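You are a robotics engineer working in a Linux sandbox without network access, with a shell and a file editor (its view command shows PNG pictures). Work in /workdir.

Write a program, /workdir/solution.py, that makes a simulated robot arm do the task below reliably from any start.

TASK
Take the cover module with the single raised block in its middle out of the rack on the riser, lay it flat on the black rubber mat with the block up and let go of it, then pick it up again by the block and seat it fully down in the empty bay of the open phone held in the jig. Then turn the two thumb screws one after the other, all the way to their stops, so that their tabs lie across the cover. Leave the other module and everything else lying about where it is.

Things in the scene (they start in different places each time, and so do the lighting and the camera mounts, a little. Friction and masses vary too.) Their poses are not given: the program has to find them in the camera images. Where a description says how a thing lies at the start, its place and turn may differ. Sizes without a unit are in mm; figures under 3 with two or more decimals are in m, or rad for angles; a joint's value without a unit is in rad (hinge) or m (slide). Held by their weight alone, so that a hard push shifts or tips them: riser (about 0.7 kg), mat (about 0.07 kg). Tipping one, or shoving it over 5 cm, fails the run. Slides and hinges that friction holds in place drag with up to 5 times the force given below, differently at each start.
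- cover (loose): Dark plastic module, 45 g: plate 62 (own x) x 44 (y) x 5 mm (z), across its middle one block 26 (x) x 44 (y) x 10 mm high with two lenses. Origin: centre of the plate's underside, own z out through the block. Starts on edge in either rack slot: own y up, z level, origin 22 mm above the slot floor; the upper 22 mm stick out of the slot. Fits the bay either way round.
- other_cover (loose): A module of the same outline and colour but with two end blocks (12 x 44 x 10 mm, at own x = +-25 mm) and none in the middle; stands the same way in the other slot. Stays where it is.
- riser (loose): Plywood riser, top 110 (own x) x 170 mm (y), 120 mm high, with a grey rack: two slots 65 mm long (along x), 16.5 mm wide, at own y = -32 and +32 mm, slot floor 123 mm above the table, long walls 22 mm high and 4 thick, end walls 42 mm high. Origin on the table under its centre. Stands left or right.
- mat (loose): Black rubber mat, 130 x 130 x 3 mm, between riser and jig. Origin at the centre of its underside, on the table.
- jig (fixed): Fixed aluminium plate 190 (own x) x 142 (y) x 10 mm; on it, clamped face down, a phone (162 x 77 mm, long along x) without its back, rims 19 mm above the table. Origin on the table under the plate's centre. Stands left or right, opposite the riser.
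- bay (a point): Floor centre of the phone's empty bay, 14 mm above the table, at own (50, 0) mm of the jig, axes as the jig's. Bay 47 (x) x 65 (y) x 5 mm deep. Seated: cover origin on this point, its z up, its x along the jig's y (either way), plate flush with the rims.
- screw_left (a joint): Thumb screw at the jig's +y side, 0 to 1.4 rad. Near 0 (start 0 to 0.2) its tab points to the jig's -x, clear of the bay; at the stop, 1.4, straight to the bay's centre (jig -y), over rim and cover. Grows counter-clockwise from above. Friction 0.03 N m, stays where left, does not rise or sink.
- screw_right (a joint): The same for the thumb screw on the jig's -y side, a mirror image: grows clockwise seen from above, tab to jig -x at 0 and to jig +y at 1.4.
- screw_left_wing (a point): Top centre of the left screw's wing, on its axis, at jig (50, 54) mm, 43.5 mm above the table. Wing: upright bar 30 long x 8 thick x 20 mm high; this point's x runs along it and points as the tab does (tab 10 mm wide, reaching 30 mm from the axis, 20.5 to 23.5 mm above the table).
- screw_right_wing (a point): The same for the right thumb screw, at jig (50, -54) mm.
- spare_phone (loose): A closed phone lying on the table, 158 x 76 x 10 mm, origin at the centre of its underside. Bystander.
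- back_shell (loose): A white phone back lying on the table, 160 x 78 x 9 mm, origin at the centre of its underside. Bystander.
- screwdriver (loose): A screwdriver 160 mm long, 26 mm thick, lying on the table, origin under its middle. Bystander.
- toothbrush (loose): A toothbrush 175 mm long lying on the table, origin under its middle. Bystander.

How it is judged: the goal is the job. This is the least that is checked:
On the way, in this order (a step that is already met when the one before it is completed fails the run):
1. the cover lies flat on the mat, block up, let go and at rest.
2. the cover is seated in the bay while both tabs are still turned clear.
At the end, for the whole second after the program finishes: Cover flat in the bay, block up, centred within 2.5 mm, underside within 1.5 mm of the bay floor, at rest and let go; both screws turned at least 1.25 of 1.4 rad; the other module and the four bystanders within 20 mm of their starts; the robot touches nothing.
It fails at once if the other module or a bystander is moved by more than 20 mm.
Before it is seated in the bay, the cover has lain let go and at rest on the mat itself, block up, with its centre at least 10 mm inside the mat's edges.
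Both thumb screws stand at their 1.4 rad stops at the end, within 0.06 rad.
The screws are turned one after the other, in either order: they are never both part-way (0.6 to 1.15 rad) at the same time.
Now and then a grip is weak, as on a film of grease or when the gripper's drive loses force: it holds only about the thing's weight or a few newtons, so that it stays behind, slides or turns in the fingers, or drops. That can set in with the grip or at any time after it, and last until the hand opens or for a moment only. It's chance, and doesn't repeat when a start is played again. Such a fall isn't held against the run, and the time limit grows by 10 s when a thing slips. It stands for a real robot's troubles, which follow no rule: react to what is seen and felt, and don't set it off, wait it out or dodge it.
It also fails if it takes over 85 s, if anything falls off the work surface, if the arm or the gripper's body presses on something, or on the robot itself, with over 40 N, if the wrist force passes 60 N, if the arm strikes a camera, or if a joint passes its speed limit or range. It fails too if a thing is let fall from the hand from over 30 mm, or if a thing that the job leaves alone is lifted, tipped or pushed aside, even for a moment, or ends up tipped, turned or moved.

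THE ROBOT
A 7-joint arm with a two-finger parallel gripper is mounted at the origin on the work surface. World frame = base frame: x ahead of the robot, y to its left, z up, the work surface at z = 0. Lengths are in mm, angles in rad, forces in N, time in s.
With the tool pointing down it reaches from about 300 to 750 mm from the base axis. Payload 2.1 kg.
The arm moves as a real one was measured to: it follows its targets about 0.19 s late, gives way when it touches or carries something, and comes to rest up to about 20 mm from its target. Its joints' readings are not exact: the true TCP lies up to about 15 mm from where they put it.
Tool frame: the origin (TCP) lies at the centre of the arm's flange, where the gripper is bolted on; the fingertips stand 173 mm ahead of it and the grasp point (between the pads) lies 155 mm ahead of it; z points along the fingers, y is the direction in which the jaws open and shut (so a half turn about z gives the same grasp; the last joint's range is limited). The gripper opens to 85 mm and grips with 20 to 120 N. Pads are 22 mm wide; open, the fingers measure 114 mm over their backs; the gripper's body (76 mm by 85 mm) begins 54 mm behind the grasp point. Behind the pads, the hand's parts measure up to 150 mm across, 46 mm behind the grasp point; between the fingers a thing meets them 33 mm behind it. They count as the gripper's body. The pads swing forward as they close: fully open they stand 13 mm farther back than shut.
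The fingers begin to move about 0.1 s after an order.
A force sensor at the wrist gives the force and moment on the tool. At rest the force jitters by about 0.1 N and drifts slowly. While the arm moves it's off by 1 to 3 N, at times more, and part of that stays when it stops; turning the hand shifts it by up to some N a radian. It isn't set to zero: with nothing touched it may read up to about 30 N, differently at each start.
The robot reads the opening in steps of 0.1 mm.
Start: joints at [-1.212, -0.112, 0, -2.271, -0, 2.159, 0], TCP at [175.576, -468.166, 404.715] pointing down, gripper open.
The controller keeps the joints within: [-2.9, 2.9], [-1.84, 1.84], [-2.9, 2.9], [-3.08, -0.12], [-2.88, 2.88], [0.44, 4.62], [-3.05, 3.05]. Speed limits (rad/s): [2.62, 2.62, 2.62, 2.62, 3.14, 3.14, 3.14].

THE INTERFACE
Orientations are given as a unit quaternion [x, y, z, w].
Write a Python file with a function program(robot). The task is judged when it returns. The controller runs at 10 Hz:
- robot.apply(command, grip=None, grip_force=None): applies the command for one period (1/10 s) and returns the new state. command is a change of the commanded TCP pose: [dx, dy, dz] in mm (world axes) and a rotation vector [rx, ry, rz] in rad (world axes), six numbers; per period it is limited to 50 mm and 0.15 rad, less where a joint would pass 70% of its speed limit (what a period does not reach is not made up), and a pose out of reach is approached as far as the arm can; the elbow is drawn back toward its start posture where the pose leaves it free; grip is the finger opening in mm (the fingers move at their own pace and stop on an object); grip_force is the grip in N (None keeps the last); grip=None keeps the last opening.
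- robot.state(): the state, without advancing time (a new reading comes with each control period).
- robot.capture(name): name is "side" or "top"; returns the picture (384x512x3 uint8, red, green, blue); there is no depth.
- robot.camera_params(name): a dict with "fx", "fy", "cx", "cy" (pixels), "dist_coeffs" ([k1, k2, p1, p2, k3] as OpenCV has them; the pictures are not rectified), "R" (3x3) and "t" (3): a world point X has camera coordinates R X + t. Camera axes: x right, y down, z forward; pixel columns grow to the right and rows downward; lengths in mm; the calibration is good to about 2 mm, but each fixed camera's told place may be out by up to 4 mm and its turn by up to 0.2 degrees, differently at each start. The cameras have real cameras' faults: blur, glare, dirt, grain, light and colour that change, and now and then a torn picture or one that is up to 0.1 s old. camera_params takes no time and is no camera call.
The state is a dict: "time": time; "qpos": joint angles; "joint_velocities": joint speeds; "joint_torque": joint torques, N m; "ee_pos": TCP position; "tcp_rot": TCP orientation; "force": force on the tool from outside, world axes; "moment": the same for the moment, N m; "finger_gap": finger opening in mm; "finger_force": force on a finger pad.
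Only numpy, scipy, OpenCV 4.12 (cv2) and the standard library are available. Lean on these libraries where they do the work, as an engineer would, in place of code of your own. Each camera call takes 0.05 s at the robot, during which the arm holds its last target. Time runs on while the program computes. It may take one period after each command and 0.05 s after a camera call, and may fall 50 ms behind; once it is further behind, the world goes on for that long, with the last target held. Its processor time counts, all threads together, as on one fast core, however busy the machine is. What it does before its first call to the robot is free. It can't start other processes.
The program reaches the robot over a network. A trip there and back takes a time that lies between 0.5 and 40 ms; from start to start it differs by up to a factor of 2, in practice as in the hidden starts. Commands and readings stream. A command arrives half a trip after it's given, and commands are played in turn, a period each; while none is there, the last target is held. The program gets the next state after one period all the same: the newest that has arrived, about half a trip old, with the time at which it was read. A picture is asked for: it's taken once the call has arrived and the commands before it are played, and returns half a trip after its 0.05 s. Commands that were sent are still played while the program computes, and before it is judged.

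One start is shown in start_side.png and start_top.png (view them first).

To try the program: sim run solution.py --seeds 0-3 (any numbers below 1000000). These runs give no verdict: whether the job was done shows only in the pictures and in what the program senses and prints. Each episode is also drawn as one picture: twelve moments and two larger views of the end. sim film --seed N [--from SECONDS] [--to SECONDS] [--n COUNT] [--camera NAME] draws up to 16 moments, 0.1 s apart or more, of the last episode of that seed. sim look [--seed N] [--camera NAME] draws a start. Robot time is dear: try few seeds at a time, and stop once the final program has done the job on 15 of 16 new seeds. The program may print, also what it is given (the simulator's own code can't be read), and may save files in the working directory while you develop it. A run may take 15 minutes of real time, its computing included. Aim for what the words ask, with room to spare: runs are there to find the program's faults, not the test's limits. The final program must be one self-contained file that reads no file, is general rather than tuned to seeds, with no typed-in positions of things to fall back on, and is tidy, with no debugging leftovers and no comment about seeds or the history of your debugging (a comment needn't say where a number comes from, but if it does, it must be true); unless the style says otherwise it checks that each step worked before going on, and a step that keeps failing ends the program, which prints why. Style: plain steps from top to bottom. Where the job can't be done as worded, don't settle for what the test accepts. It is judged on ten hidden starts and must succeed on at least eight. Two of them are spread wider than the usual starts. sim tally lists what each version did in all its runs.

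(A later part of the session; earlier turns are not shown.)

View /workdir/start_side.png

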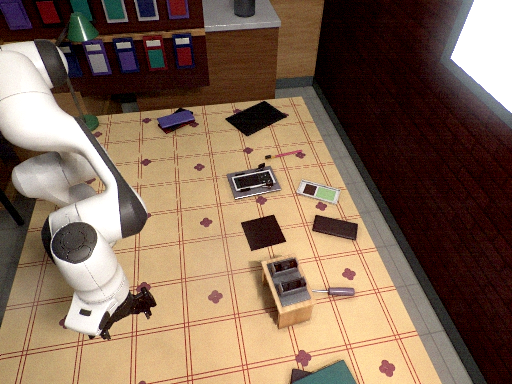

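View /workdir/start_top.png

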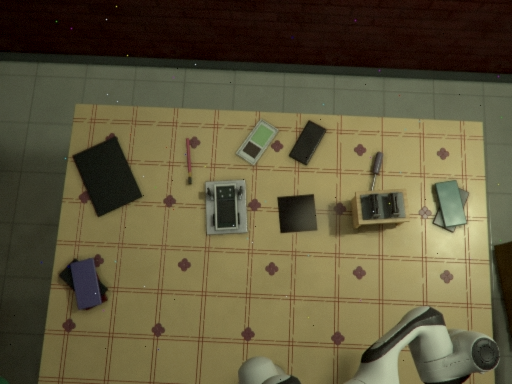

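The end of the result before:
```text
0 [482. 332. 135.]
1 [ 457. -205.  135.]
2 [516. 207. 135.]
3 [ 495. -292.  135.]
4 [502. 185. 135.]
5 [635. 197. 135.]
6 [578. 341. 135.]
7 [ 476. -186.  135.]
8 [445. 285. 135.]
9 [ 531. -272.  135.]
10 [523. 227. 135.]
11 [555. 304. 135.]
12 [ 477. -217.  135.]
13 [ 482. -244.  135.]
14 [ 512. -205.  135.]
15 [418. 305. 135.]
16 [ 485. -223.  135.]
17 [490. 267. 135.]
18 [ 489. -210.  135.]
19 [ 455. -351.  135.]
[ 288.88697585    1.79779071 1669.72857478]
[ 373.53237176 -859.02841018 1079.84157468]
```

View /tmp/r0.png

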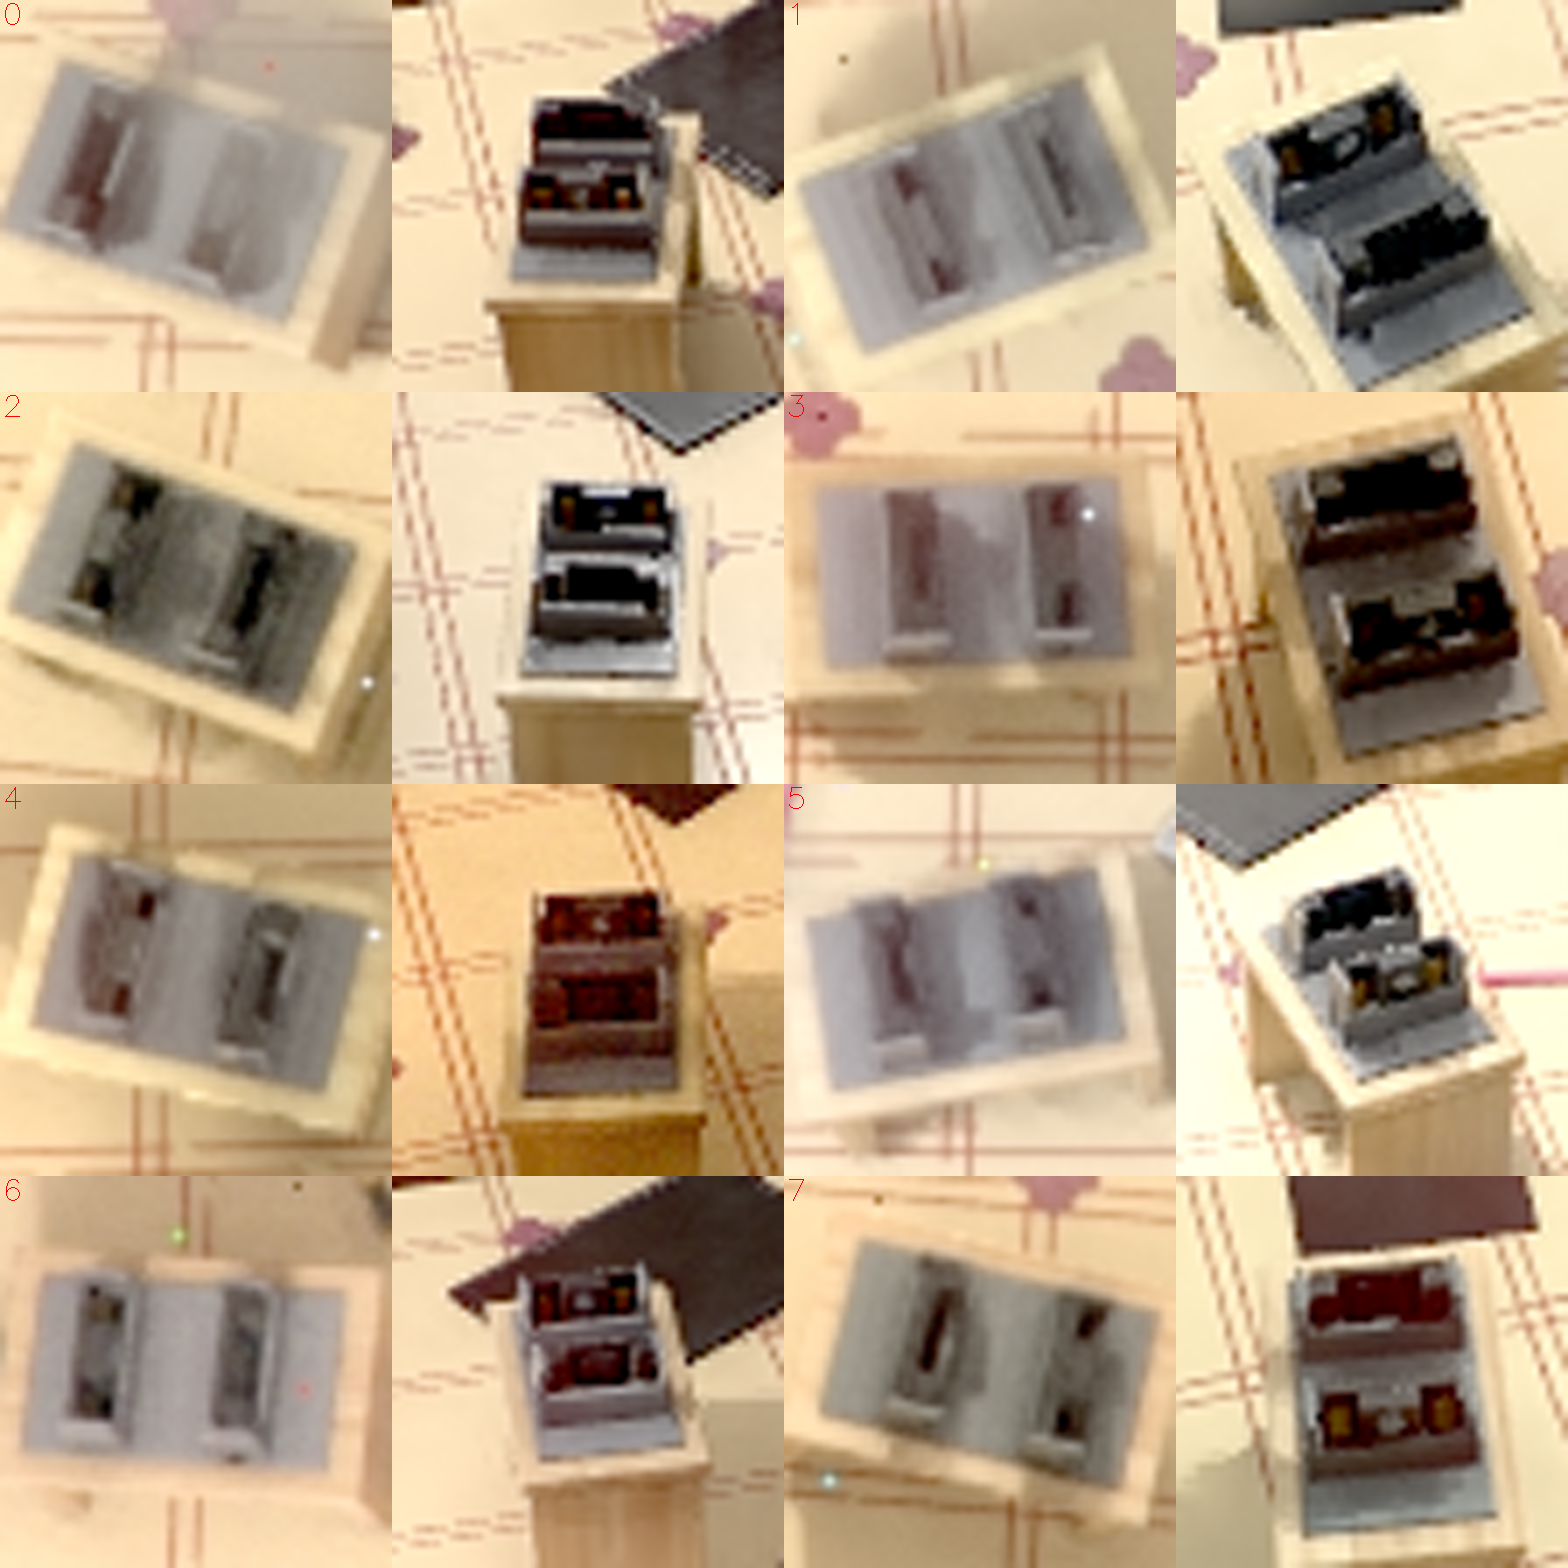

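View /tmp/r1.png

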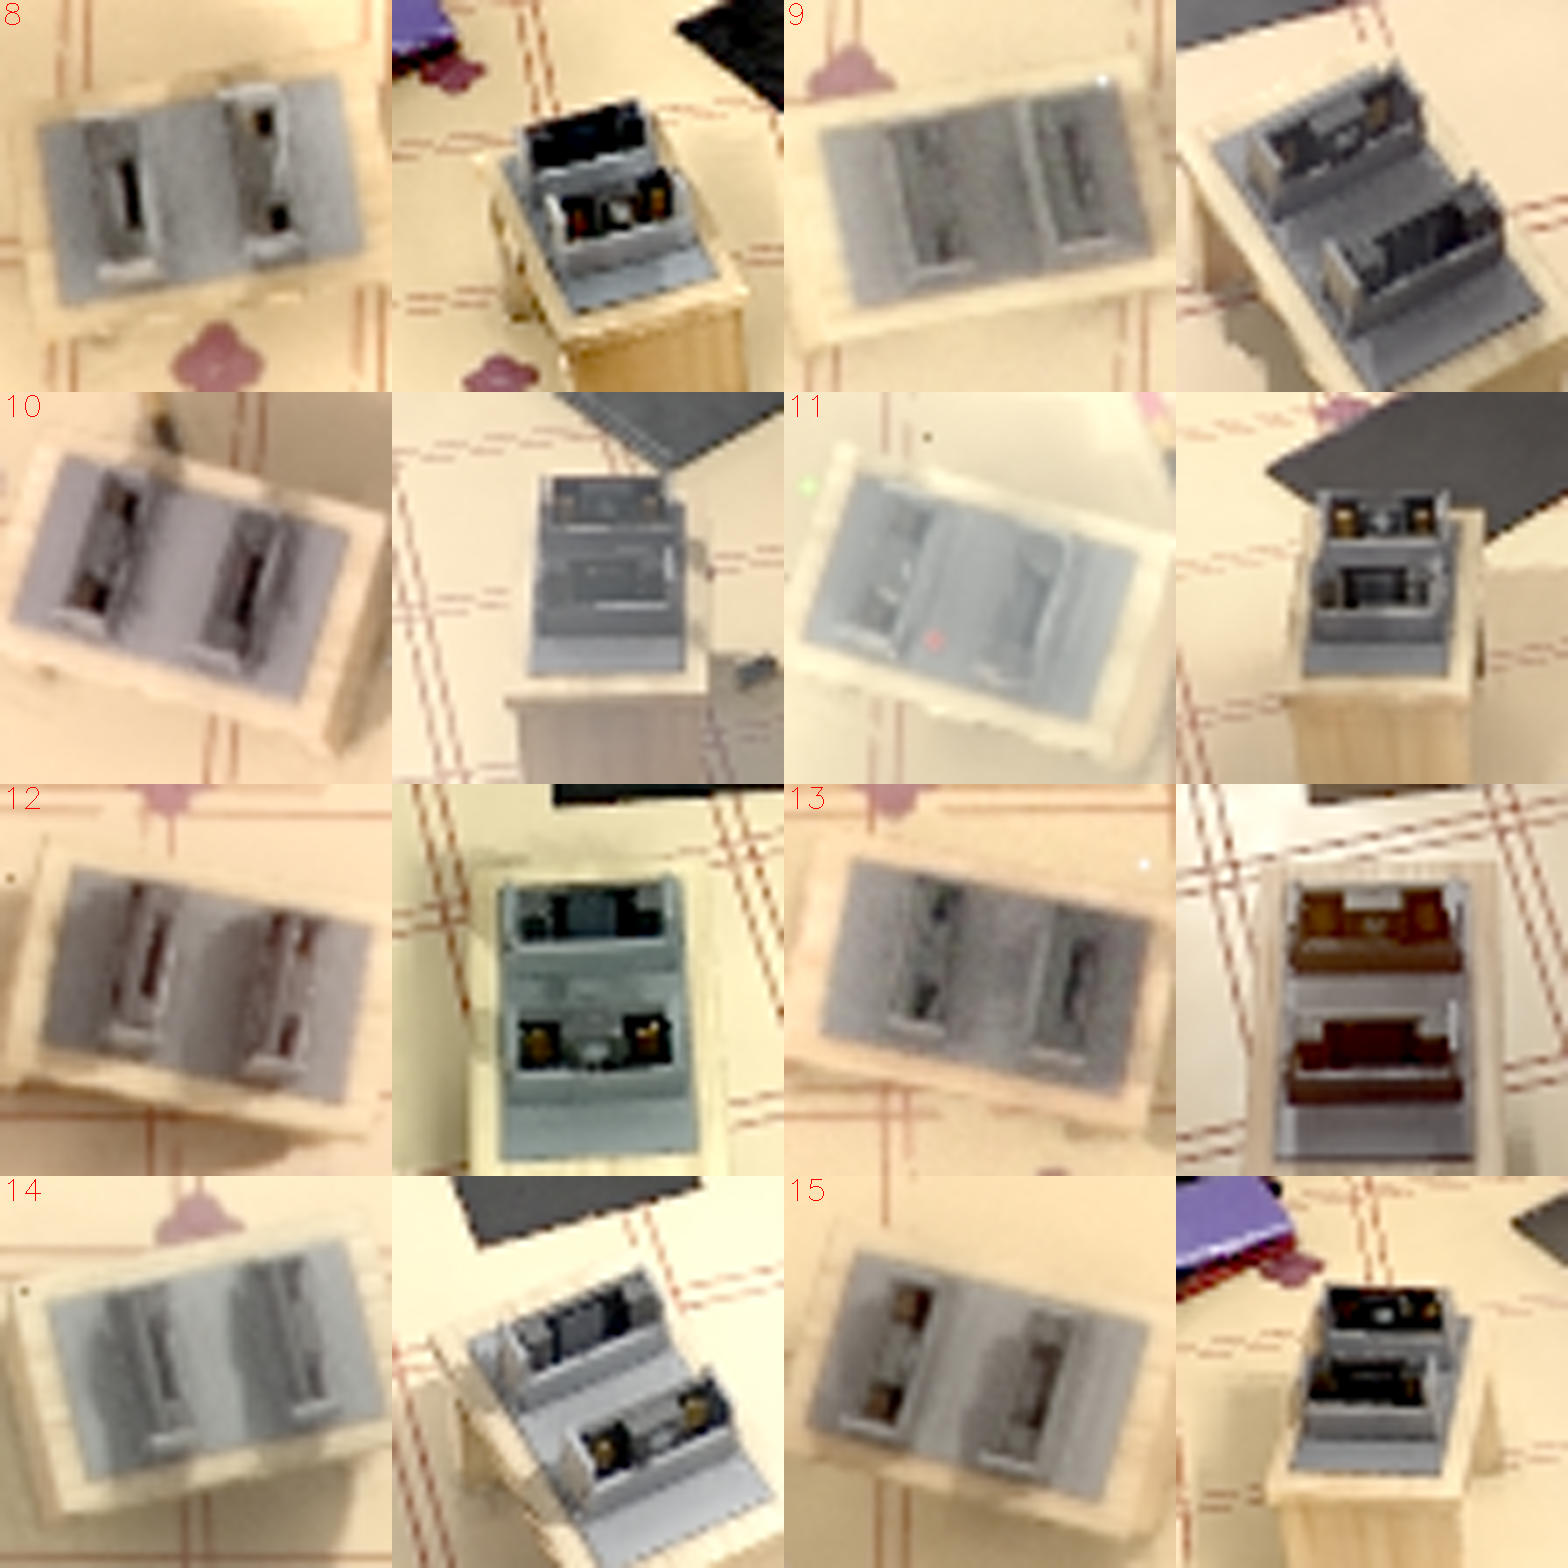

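```bash
cd /workdir; cat > dev/dyn.py <<'E'
import numpy as np, pickle
from scipy.spatial.transform import Rotation as Rot
def program(robot):
    L=[];pics=[]
    s=robot.state(); cp=s['ee_pos'].copy(); cR=Rot.from_quat(s['tcp_rot'])
    cam={n:robot.camera_params(n) for n in ('side','top')}
    def snap():
        pics.append((robot.state(),{n:[robot.capture(n) for i in range(2)] for n in cam}))
    def step(p,R,g=None):
        nonlocal cp,cR
        s=robot.apply(np.r_[p-cp,(R*cR.inv()).as_rotvec()],grip=g); cp=p.copy();cR=R
        L.append((cp,cR.as_quat(),s))
    def go(p,R,T,g=None,hold=10):
        p=np.array(p,float);p0=cp.copy();R0=cR;rv=(R*R0.inv()).as_rotvec();n=int(T*10)
        for i in range(1,n+1):
            u=i/n;u=u*u*(3-2*u);step(p0+(p-p0)*u,Rot.from_rotvec(rv*u)*R0,g)
        for i in range(hold):step(p,R,g)
    D=lambda yaw,tilt=0:Rot.from_euler('x',tilt)*Rot.from_euler('z',yaw)*Rot.from_euler('x',np.pi)
    snap()
    go([400,0,420],D(-np.pi/2),2.5);snap()
    for d in ([10,0,0],[0,10,0],[0,0,-10]):
        go(cp+d,cR,.1);go(cp-d,cR,.1)
    for d in ([20,0,0],[0,20,0],[0,0,-20]):
        go(cp+d,cR,2,hold=3);go(cp-d,cR,2,hold=3)
    go(cp,cR,.1,g=40);snap()
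    go(cp,cR,.1,g=0);snap()
    go([400,-100,380],D(-np.pi/2,.7),2,g=40);snap()
    go([400,-100,380],D(-np.pi/2,1.4),2,g=40);snap()
    go([400,-100,380],D(-np.pi/2,1.4),.1,g=85);snap()
    go([400,100,380],D(-np.pi/2,-.9),3,g=40);snap()
    go([400,100,380],D(-np.pi/2,-.9),.1,g=85);snap()
    go([400,100,380],D(0,-.9),2,g=85);snap()
    pickle.dump((cam,L,pics),open('data/dyn.pkl','wb'))
E
sim run dev/dyn.py --seeds 1; cat > dev/plot.py <<'E'
import cv2,numpy as np
def plot(rows,path,W=1600,H=190):
    out=[]
    for name,t,Y in rows:
        Y=np.array(Y,float).reshape(len(t),-1);im=np.full((H,W,3),255,np.uint8);lo,hi=Y.min(),Y.max()+1e-9;t=np.array(t)
        for k in range(int(t[0])+1,int(t[-1])+1):
            x=int((k-t[0])/(t[-1]-t[0])*(W-1));cv2.line(im,(x,0),(x,H),(230,230,230));cv2.putText(im,str(k),(x,H-2),0,.3,(0,0,0))
        y0=int(H-10-(0-lo)/(hi-lo)*(H-25));cv2.line(im,(0,y0),(W,y0),(180,180,180))
        for j in range(Y.shape[1]):
            P=np.c_[(t-t[0])/(t[-1]-t[0])*(W-1),H-10-(Y[:,j]-lo)/(hi-lo)*(H-25)]
            cv2.polylines(im,[P.astype(np.int32)],False,[(0,0,255),(0,160,0),(255,0,0),(0,0,0),(200,0,200),(0,160,200),(160,160,0)][j],1,cv2.LINE_AA)
        cv2.putText(im,f'{name} [{lo:.2f},{hi:.2f}]',(5,12),0,.45,(0,0,0));cv2.line(im,(0,H-1),(W,H-1),(0,0,0));out.append(im)
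    cv2.imwrite(path,np.vstack(out))
E
python3 - <<'E'
import sys;sys.path.insert(0,'dev')
from plot import *
import pickle
from scipy.spatial.transform import Rotation as Rot
cam,L,pics=pickle.load(open('data/dyn.pkl','rb'))
t=[l[2]['time'] for l in L];g=lambda k:np.array([l[2][k] for l in L]);c=np.array([l[0] for l in L])
e=(Rot.from_quat(g('tcp_rot'))*Rot.from_quat([l[1] for l in L]).inv()).as_rotvec()
plot([('cmd',t,(c-[400,0,420]).clip(-30,30)),('pos',t,(g('ee_pos')-[400,0,420]).clip(-30,30)),('err',t,(g('ee_pos')-c).clip(-20,20)),('rot err',t,e.clip(-.08,.08)),('F',t,g('force')-g('force')[0]),('M',t,g('moment')-g('moment')[0]),('gap',t,g('finger_gap')),('q',t,g('qpos'))],'/tmp/p.png')
cv2.imwrite('/tmp/h.png',np.vstack([np.hstack([np.hstack([p[1]['side'][0][20:300,80:360],p[1]['top'][0][100:380,130:410]]) for p in pics[i:i+3]]) for i in (1,4,7)])[...,::-1])
E
```

View /tmp/p.png

View /tmp/h.png

```text
seed 1: ran (44.67 s)
  peaks (forces smoothed over 0.04 s; joint_speed as a share of its limit): {'wrist_N': 0.95, 'joint_speed': 0.36}
seed 1 drawn, picture: /workdir/pics/film_21_1.png
1 run
```

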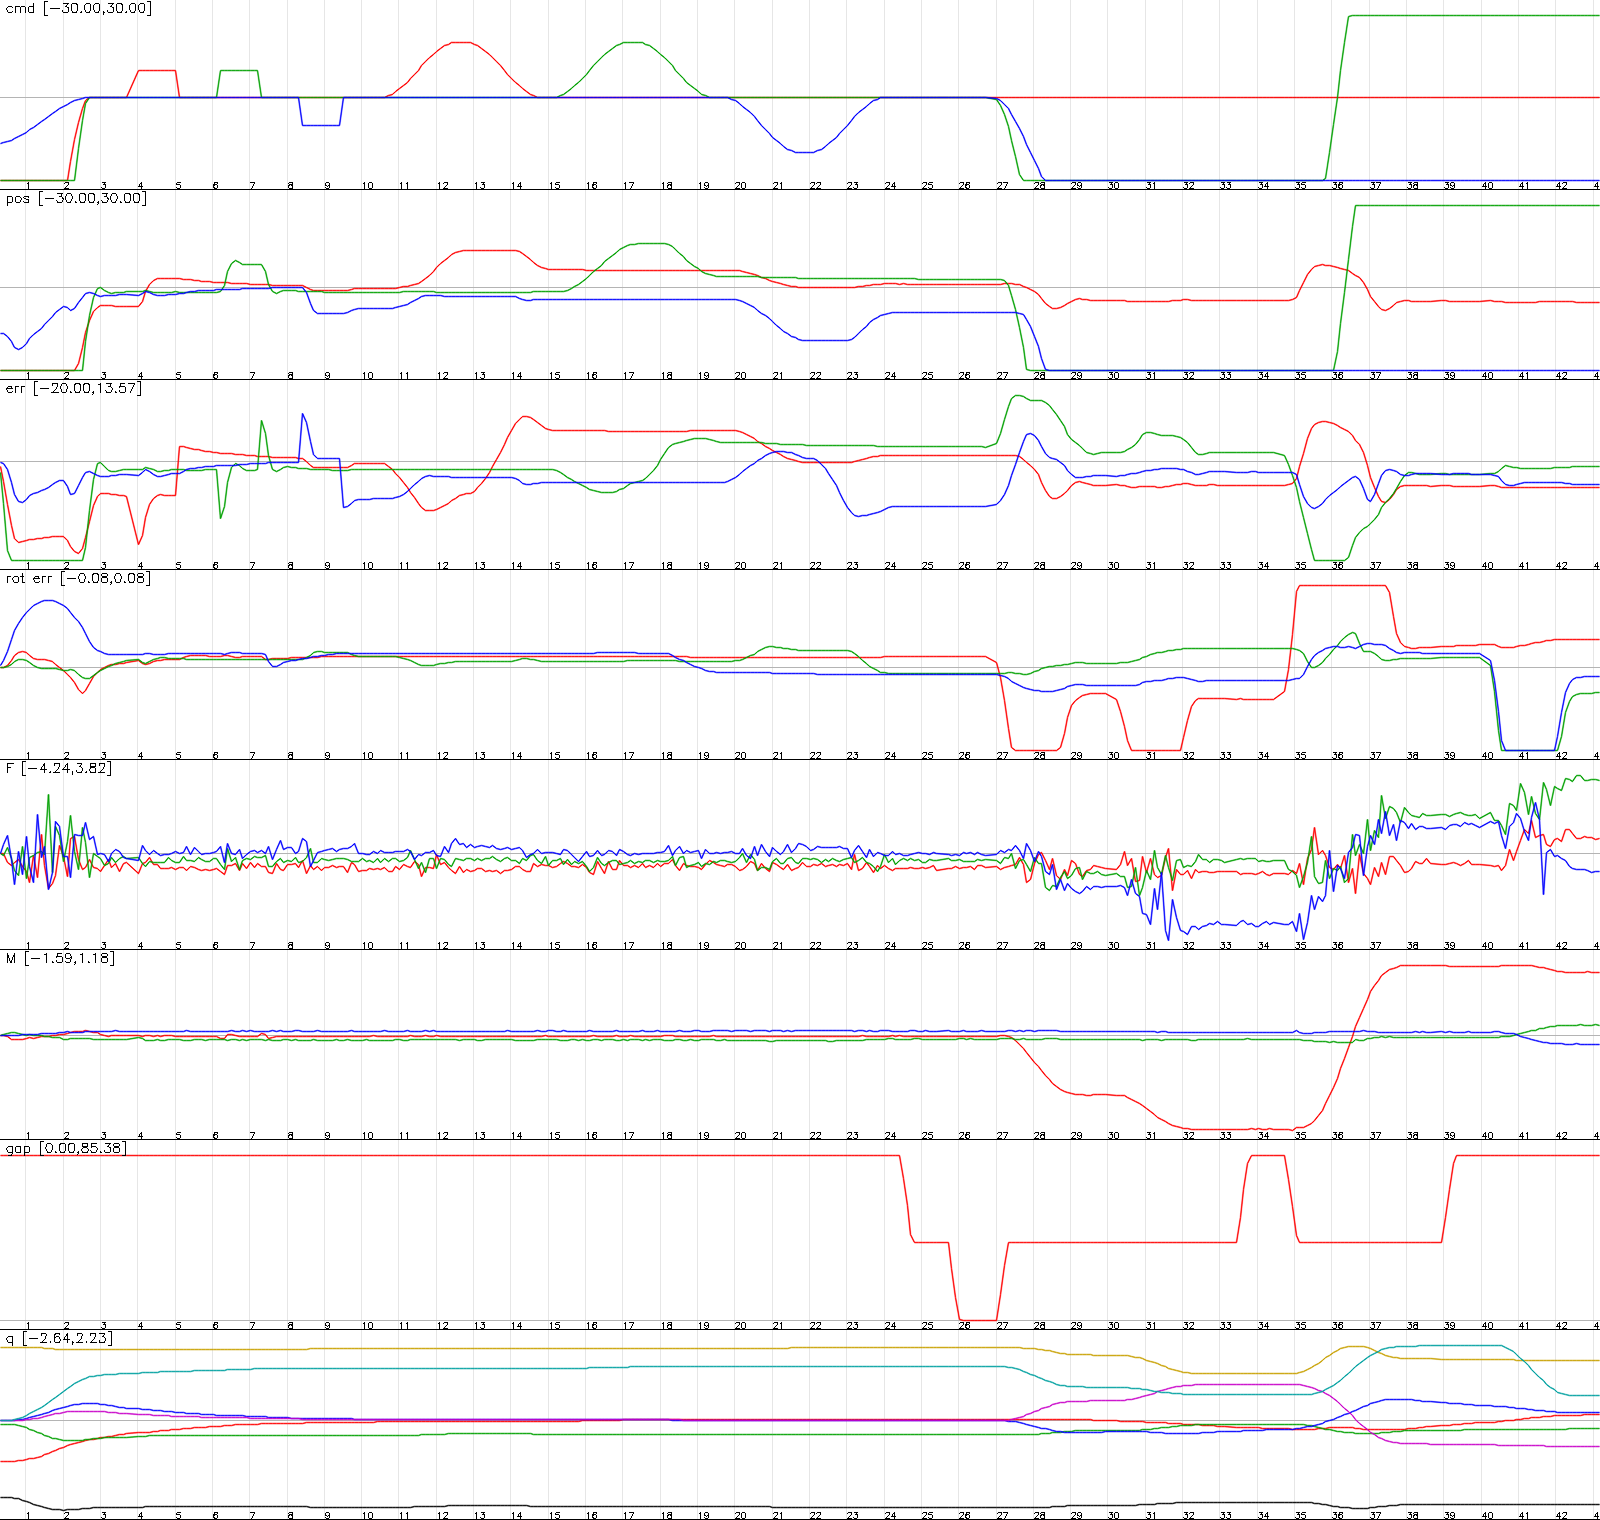

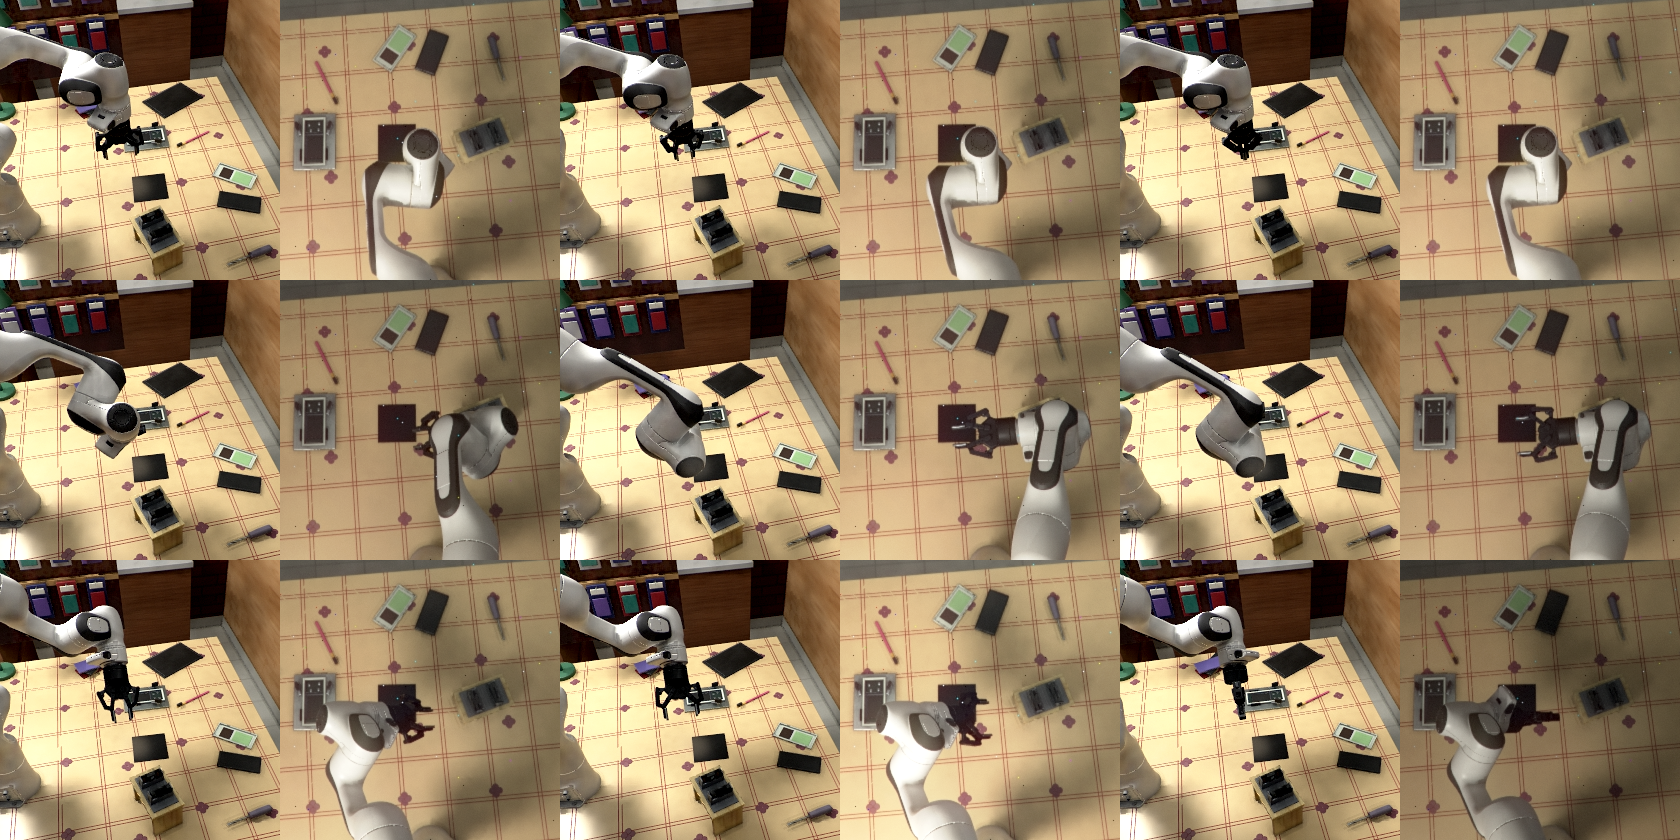

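```bash
cd /workdir; cat > dev/kin.py <<'E'
import numpy as np
from scipy.spatial.transform import Rotation as Rot
DH=[(0,333,0),(0,0,-1),(0,316,1),(82.5,0,1),(-82.5,384,-1),(0,0,1),(88,107,1)]
Q0=np.array([-1.212,-0.112,0,-2.271,0,2.159,0])
def frames(q):
    T=np.eye(4);out=[]
    for (a,d,k),t in zip(DH,q):
        ca,sa=(1,0) if k==0 else (0,k);c,s=np.cos(t),np.sin(t)
        T=T@np.array([[c,-s,0,a],[s*ca,c*ca,-sa,-sa*d],[s*sa,c*sa,ca,ca*d],[0,0,0,1]]);out.append(T)
    return out
def fk(q,tip=0):
    F=frames(q);R=F[-1][:3,:3];p=F[-1][:3,3]+R[:,2]*tip
    J=np.array([np.r_[np.cross(T[:3,2],p-T[:3,3]),T[:3,2]] for T in F]).T
    return p,R,J
def ik(q,p,R,k=.03,n=3):
    q=q.copy();W=np.array([1e-3]*3+[1]*3)
    J=fk(q)[2]*W[:,None];q+=k*(np.eye(7)-np.linalg.pinv(J)@J)@(Q0-q)
    for i in range(n):
        pp,RR,J=fk(q);q+=np.linalg.pinv(J*W[:,None])@(np.r_[p-pp,Rot.from_matrix(R@RR.T).as_rotvec()]*W)
    return q
E
python3 - <<'E'
import sys;sys.path.insert(0,'dev')
from plot import *
from kin import *
import pickle
cam,L,pics=pickle.load(open('data/dyn.pkl','rb'))
t=np.array([l[2]['time'] for l in L]);g=lambda k:np.array([l[2][k] for l in L])
print(np.abs([fk(q)[0]-p for q,p in zip(g('qpos'),g('ee_pos'))]).max(), fk(Q0)[0])
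print(np.diff(t)[:50].round(3))
best=None
for k in (.02,.025,.03,.035,.04,.05):
  for off in (0,1):
    q=Q0.copy();Q=[]
    for l in L:q=ik(q,l[0]+[0,0,1.48*off],Rot.from_quat(l[1]).as_matrix(),k);Q.append(q)
    Q=np.array(Q);e=Q-g('qpos');c=np.abs(e[30:100]).mean();print(k,off,c)
    if best is None or c<best[0]:best=(c,e,Q)
e=best[1]
plot([(f'j{j+1}',t,np.c_[e[:,j].clip(-.04,.04),(g('joint_velocities')[:,j]*.2).clip(-.04,.04)]) for j in range(7)],'/tmp/p.png',H=210)
E
```

View /tmp/p.png

View /workdir/pics/film_21_1.png

```text
4.831690603168681e-13 [ 175.5407568  -468.07215677  404.80664541]
[0.1   0.1   0.1   0.1   0.1   0.1   0.1   0.1   0.1   0.1   0.1   0.1
 0.1   0.1   0.1   0.1   0.1   0.1   0.1   0.1   0.1   0.1   0.1   0.1
 0.1   0.1   0.1   0.1   0.1   0.1   0.1   0.1   0.1   0.1   0.308 0.1
 0.1   0.1   0.1   0.1   0.1   0.1   0.1   0.1   0.1   0.1   0.1   0.1
 0.1   0.1  ]
0.02 0 0.28660867486033653
0.02 1 0.2881115388653592
0.025 0 0.28574090630080035
0.025 1 0.28720457058828053
0.03 0 0.28502808611779296
0.03 1 0.28646129518941316
0.035 0 0.2844388712350311
0.035 1 0.28584821382359843
0.04 0 0.28394862918683805
0.04 1 0.28533910678885527
0.05 0 0.28319180832898094
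0.05 1 0.28455507528303375
```

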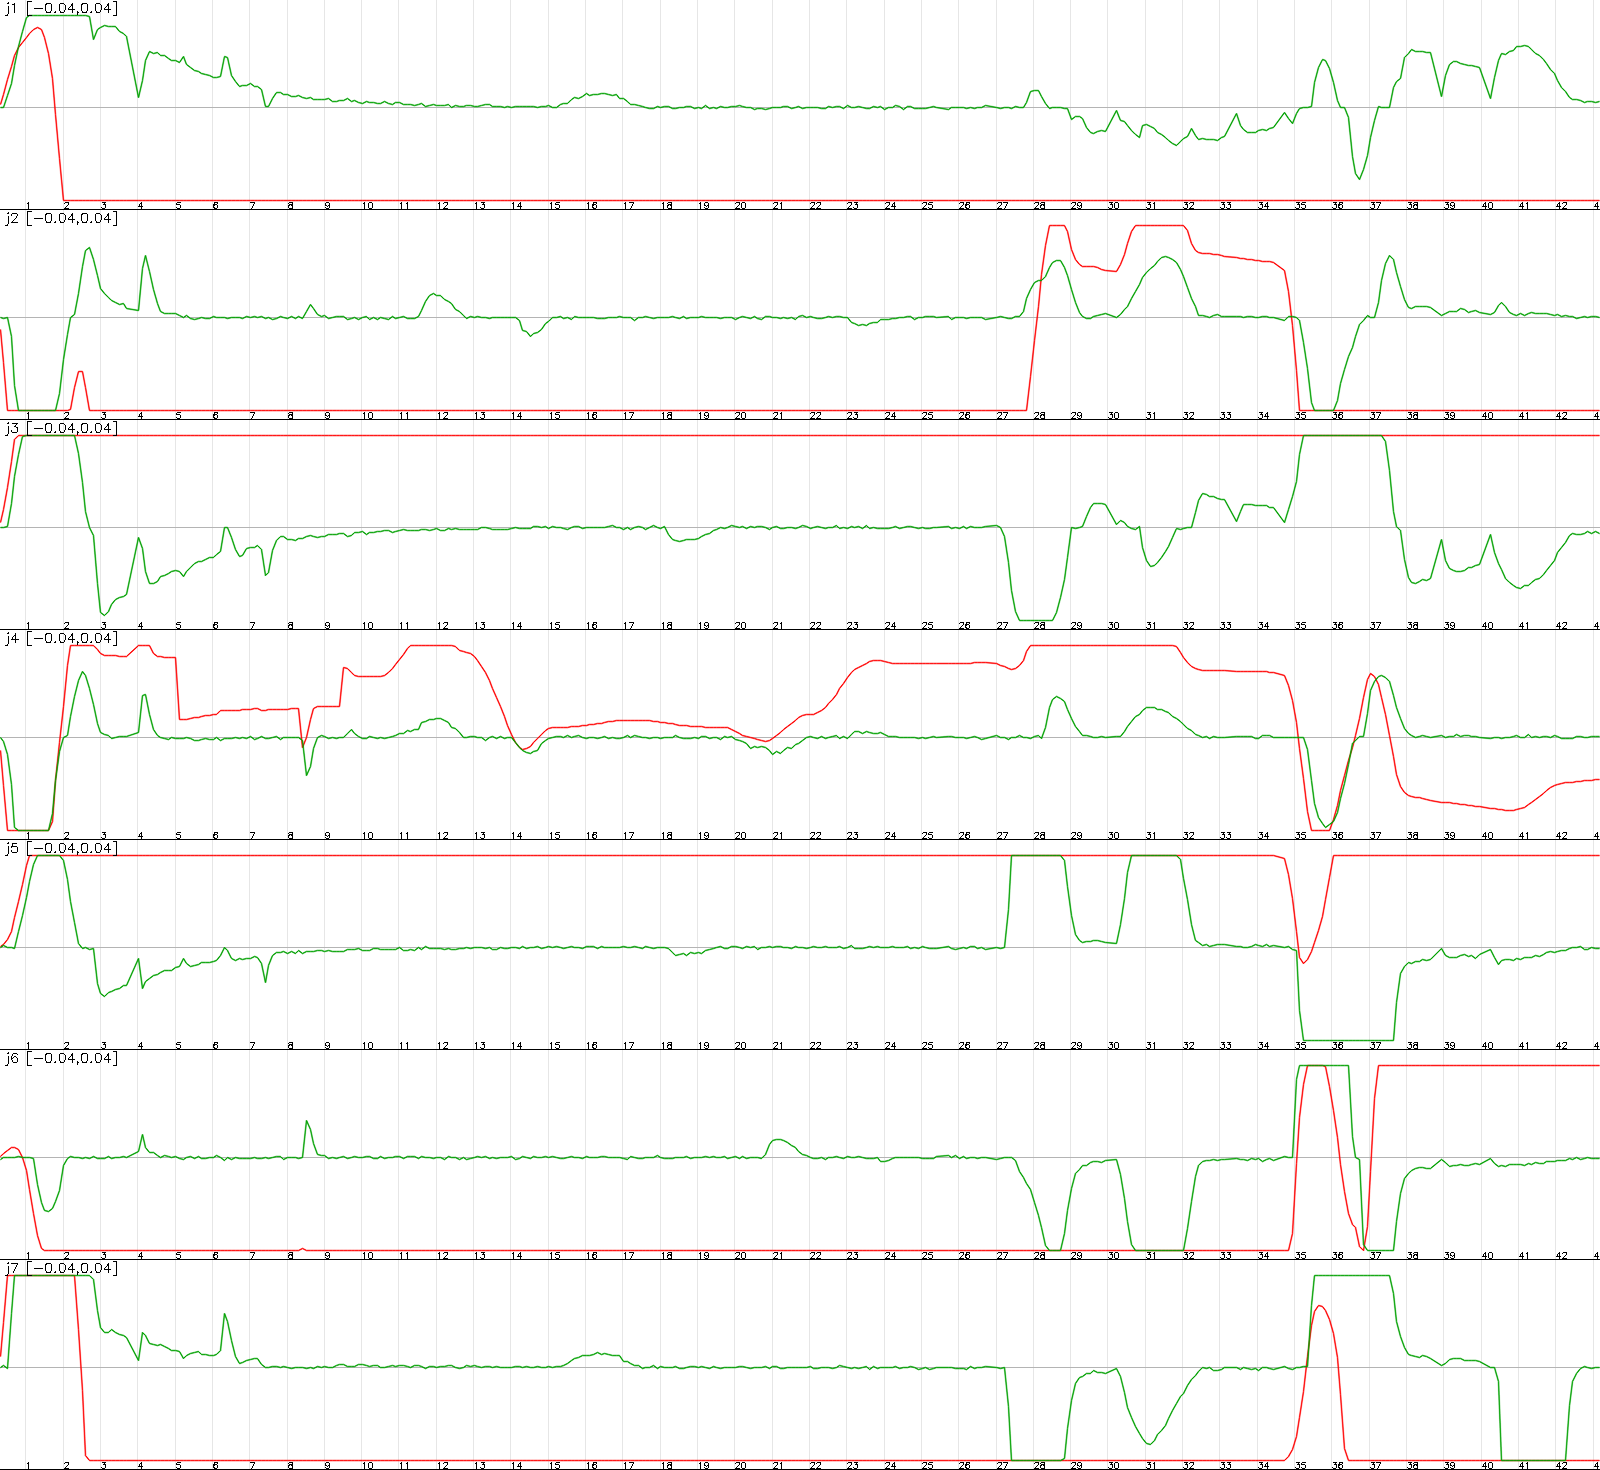

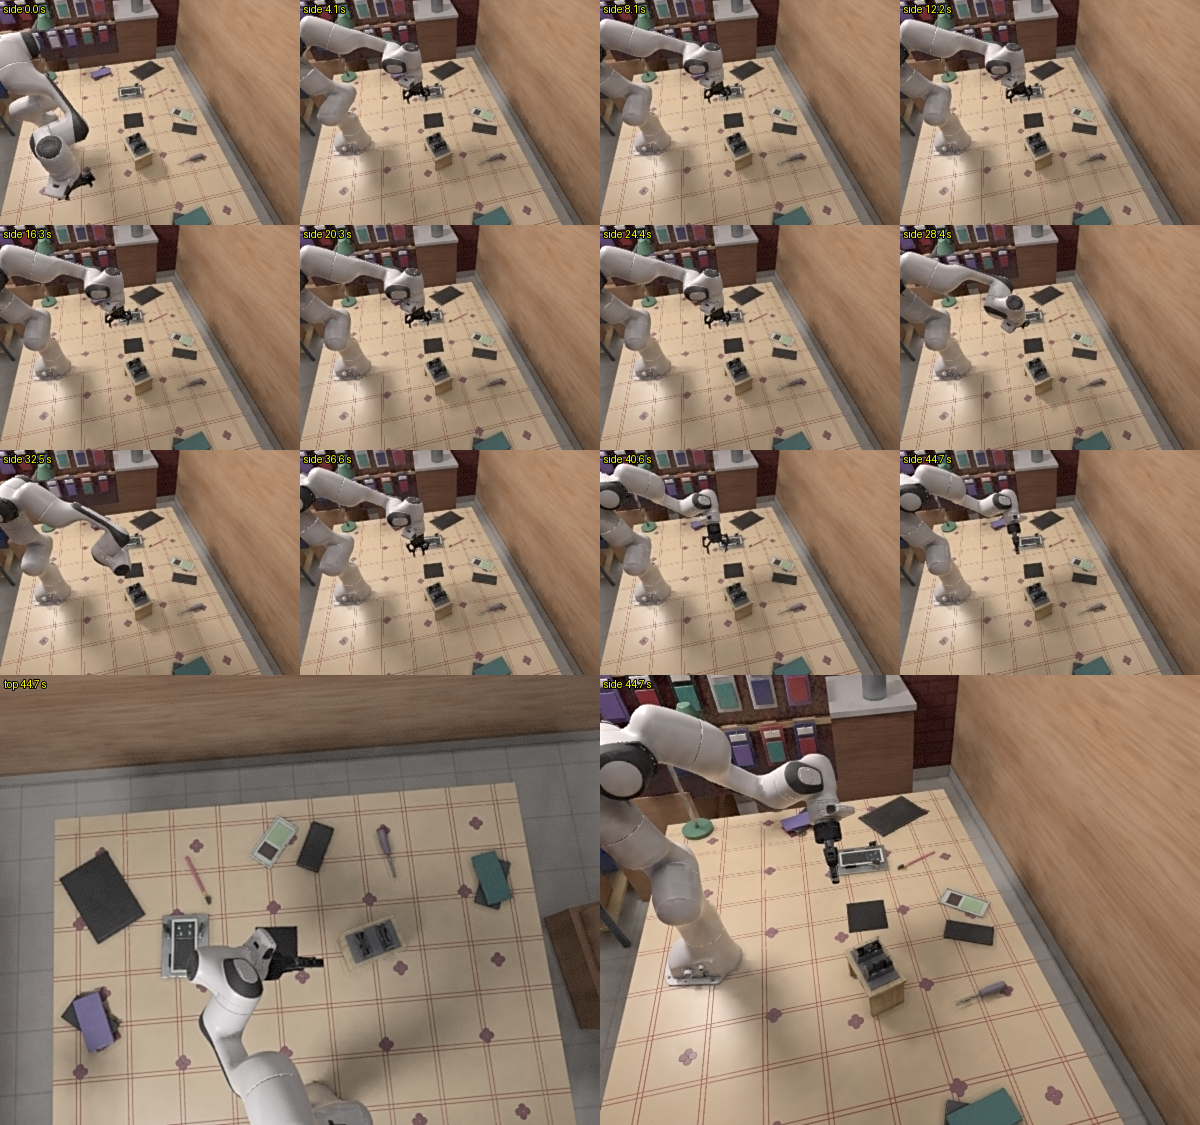

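```bash
cd /workdir; python3 - <<'E'
import re
s=open('dev/kin.py').read()
s=s.replace("q+=k*(np.eye(7)-np.linalg.pinv(J)@J)@(Q0-q)","q+=k*(np.eye(7)-np.linalg.pinv(J)@J)@((Q0-q)*np.array(w))").replace("k=.03,n=3","k=.1,n=3,w=(0,0,1,0,0,0,0)")
open('dev/kin.py','w').write(s)
E
python3 - <<'E'
import sys;sys.path.insert(0,'dev')
from plot import *
from kin import *
import pickle
cam,L,pics=pickle.load(open('data/dyn.pkl','rb'))
t=np.array([l[2]['time'] for l in L]);g=lambda k:np.array([l[2][k] for l in L])
best=None
for k in (.06,.08,.1,.12,.15,.2):
  for off in (0,1):
    q=Q0.copy();Q=[]
    for l in L:q=ik(q,l[0]+[0,0,1.48*off],Rot.from_quat(l[1]).as_matrix(),k);Q.append(q)
    Q=np.array(Q);e=Q-g('qpos');c=np.abs(e[30:]).mean();print(k,off,c)
    if best is None or c<best[0]:best=(c,e,Q)
e=best[1]
plot([(f'j{j+1}',t,np.c_[e[:,j].clip(-.04,.04),(g('joint_velocities')[:,j]*.2).clip(-.04,.04)]) for j in range(7)],'/tmp/p.png',H=210)
E
```

View /tmp/p.png

```text
0.06 0 0.03906028220194363
0.06 1 0.039415052386713945
0.08 0 0.03801501890318595
0.08 1 0.038159675940805854
0.1 0 0.043207567680928184
0.1 1 0.04320594451008779
0.12 0 0.050646216345157105
0.12 1 0.05065987022130664
0.15 0 0.05834393243769551
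0.15 1 0.05839227485664628
0.2 0 0.06594640392779534
0.2 1 0.06603223615735472
```

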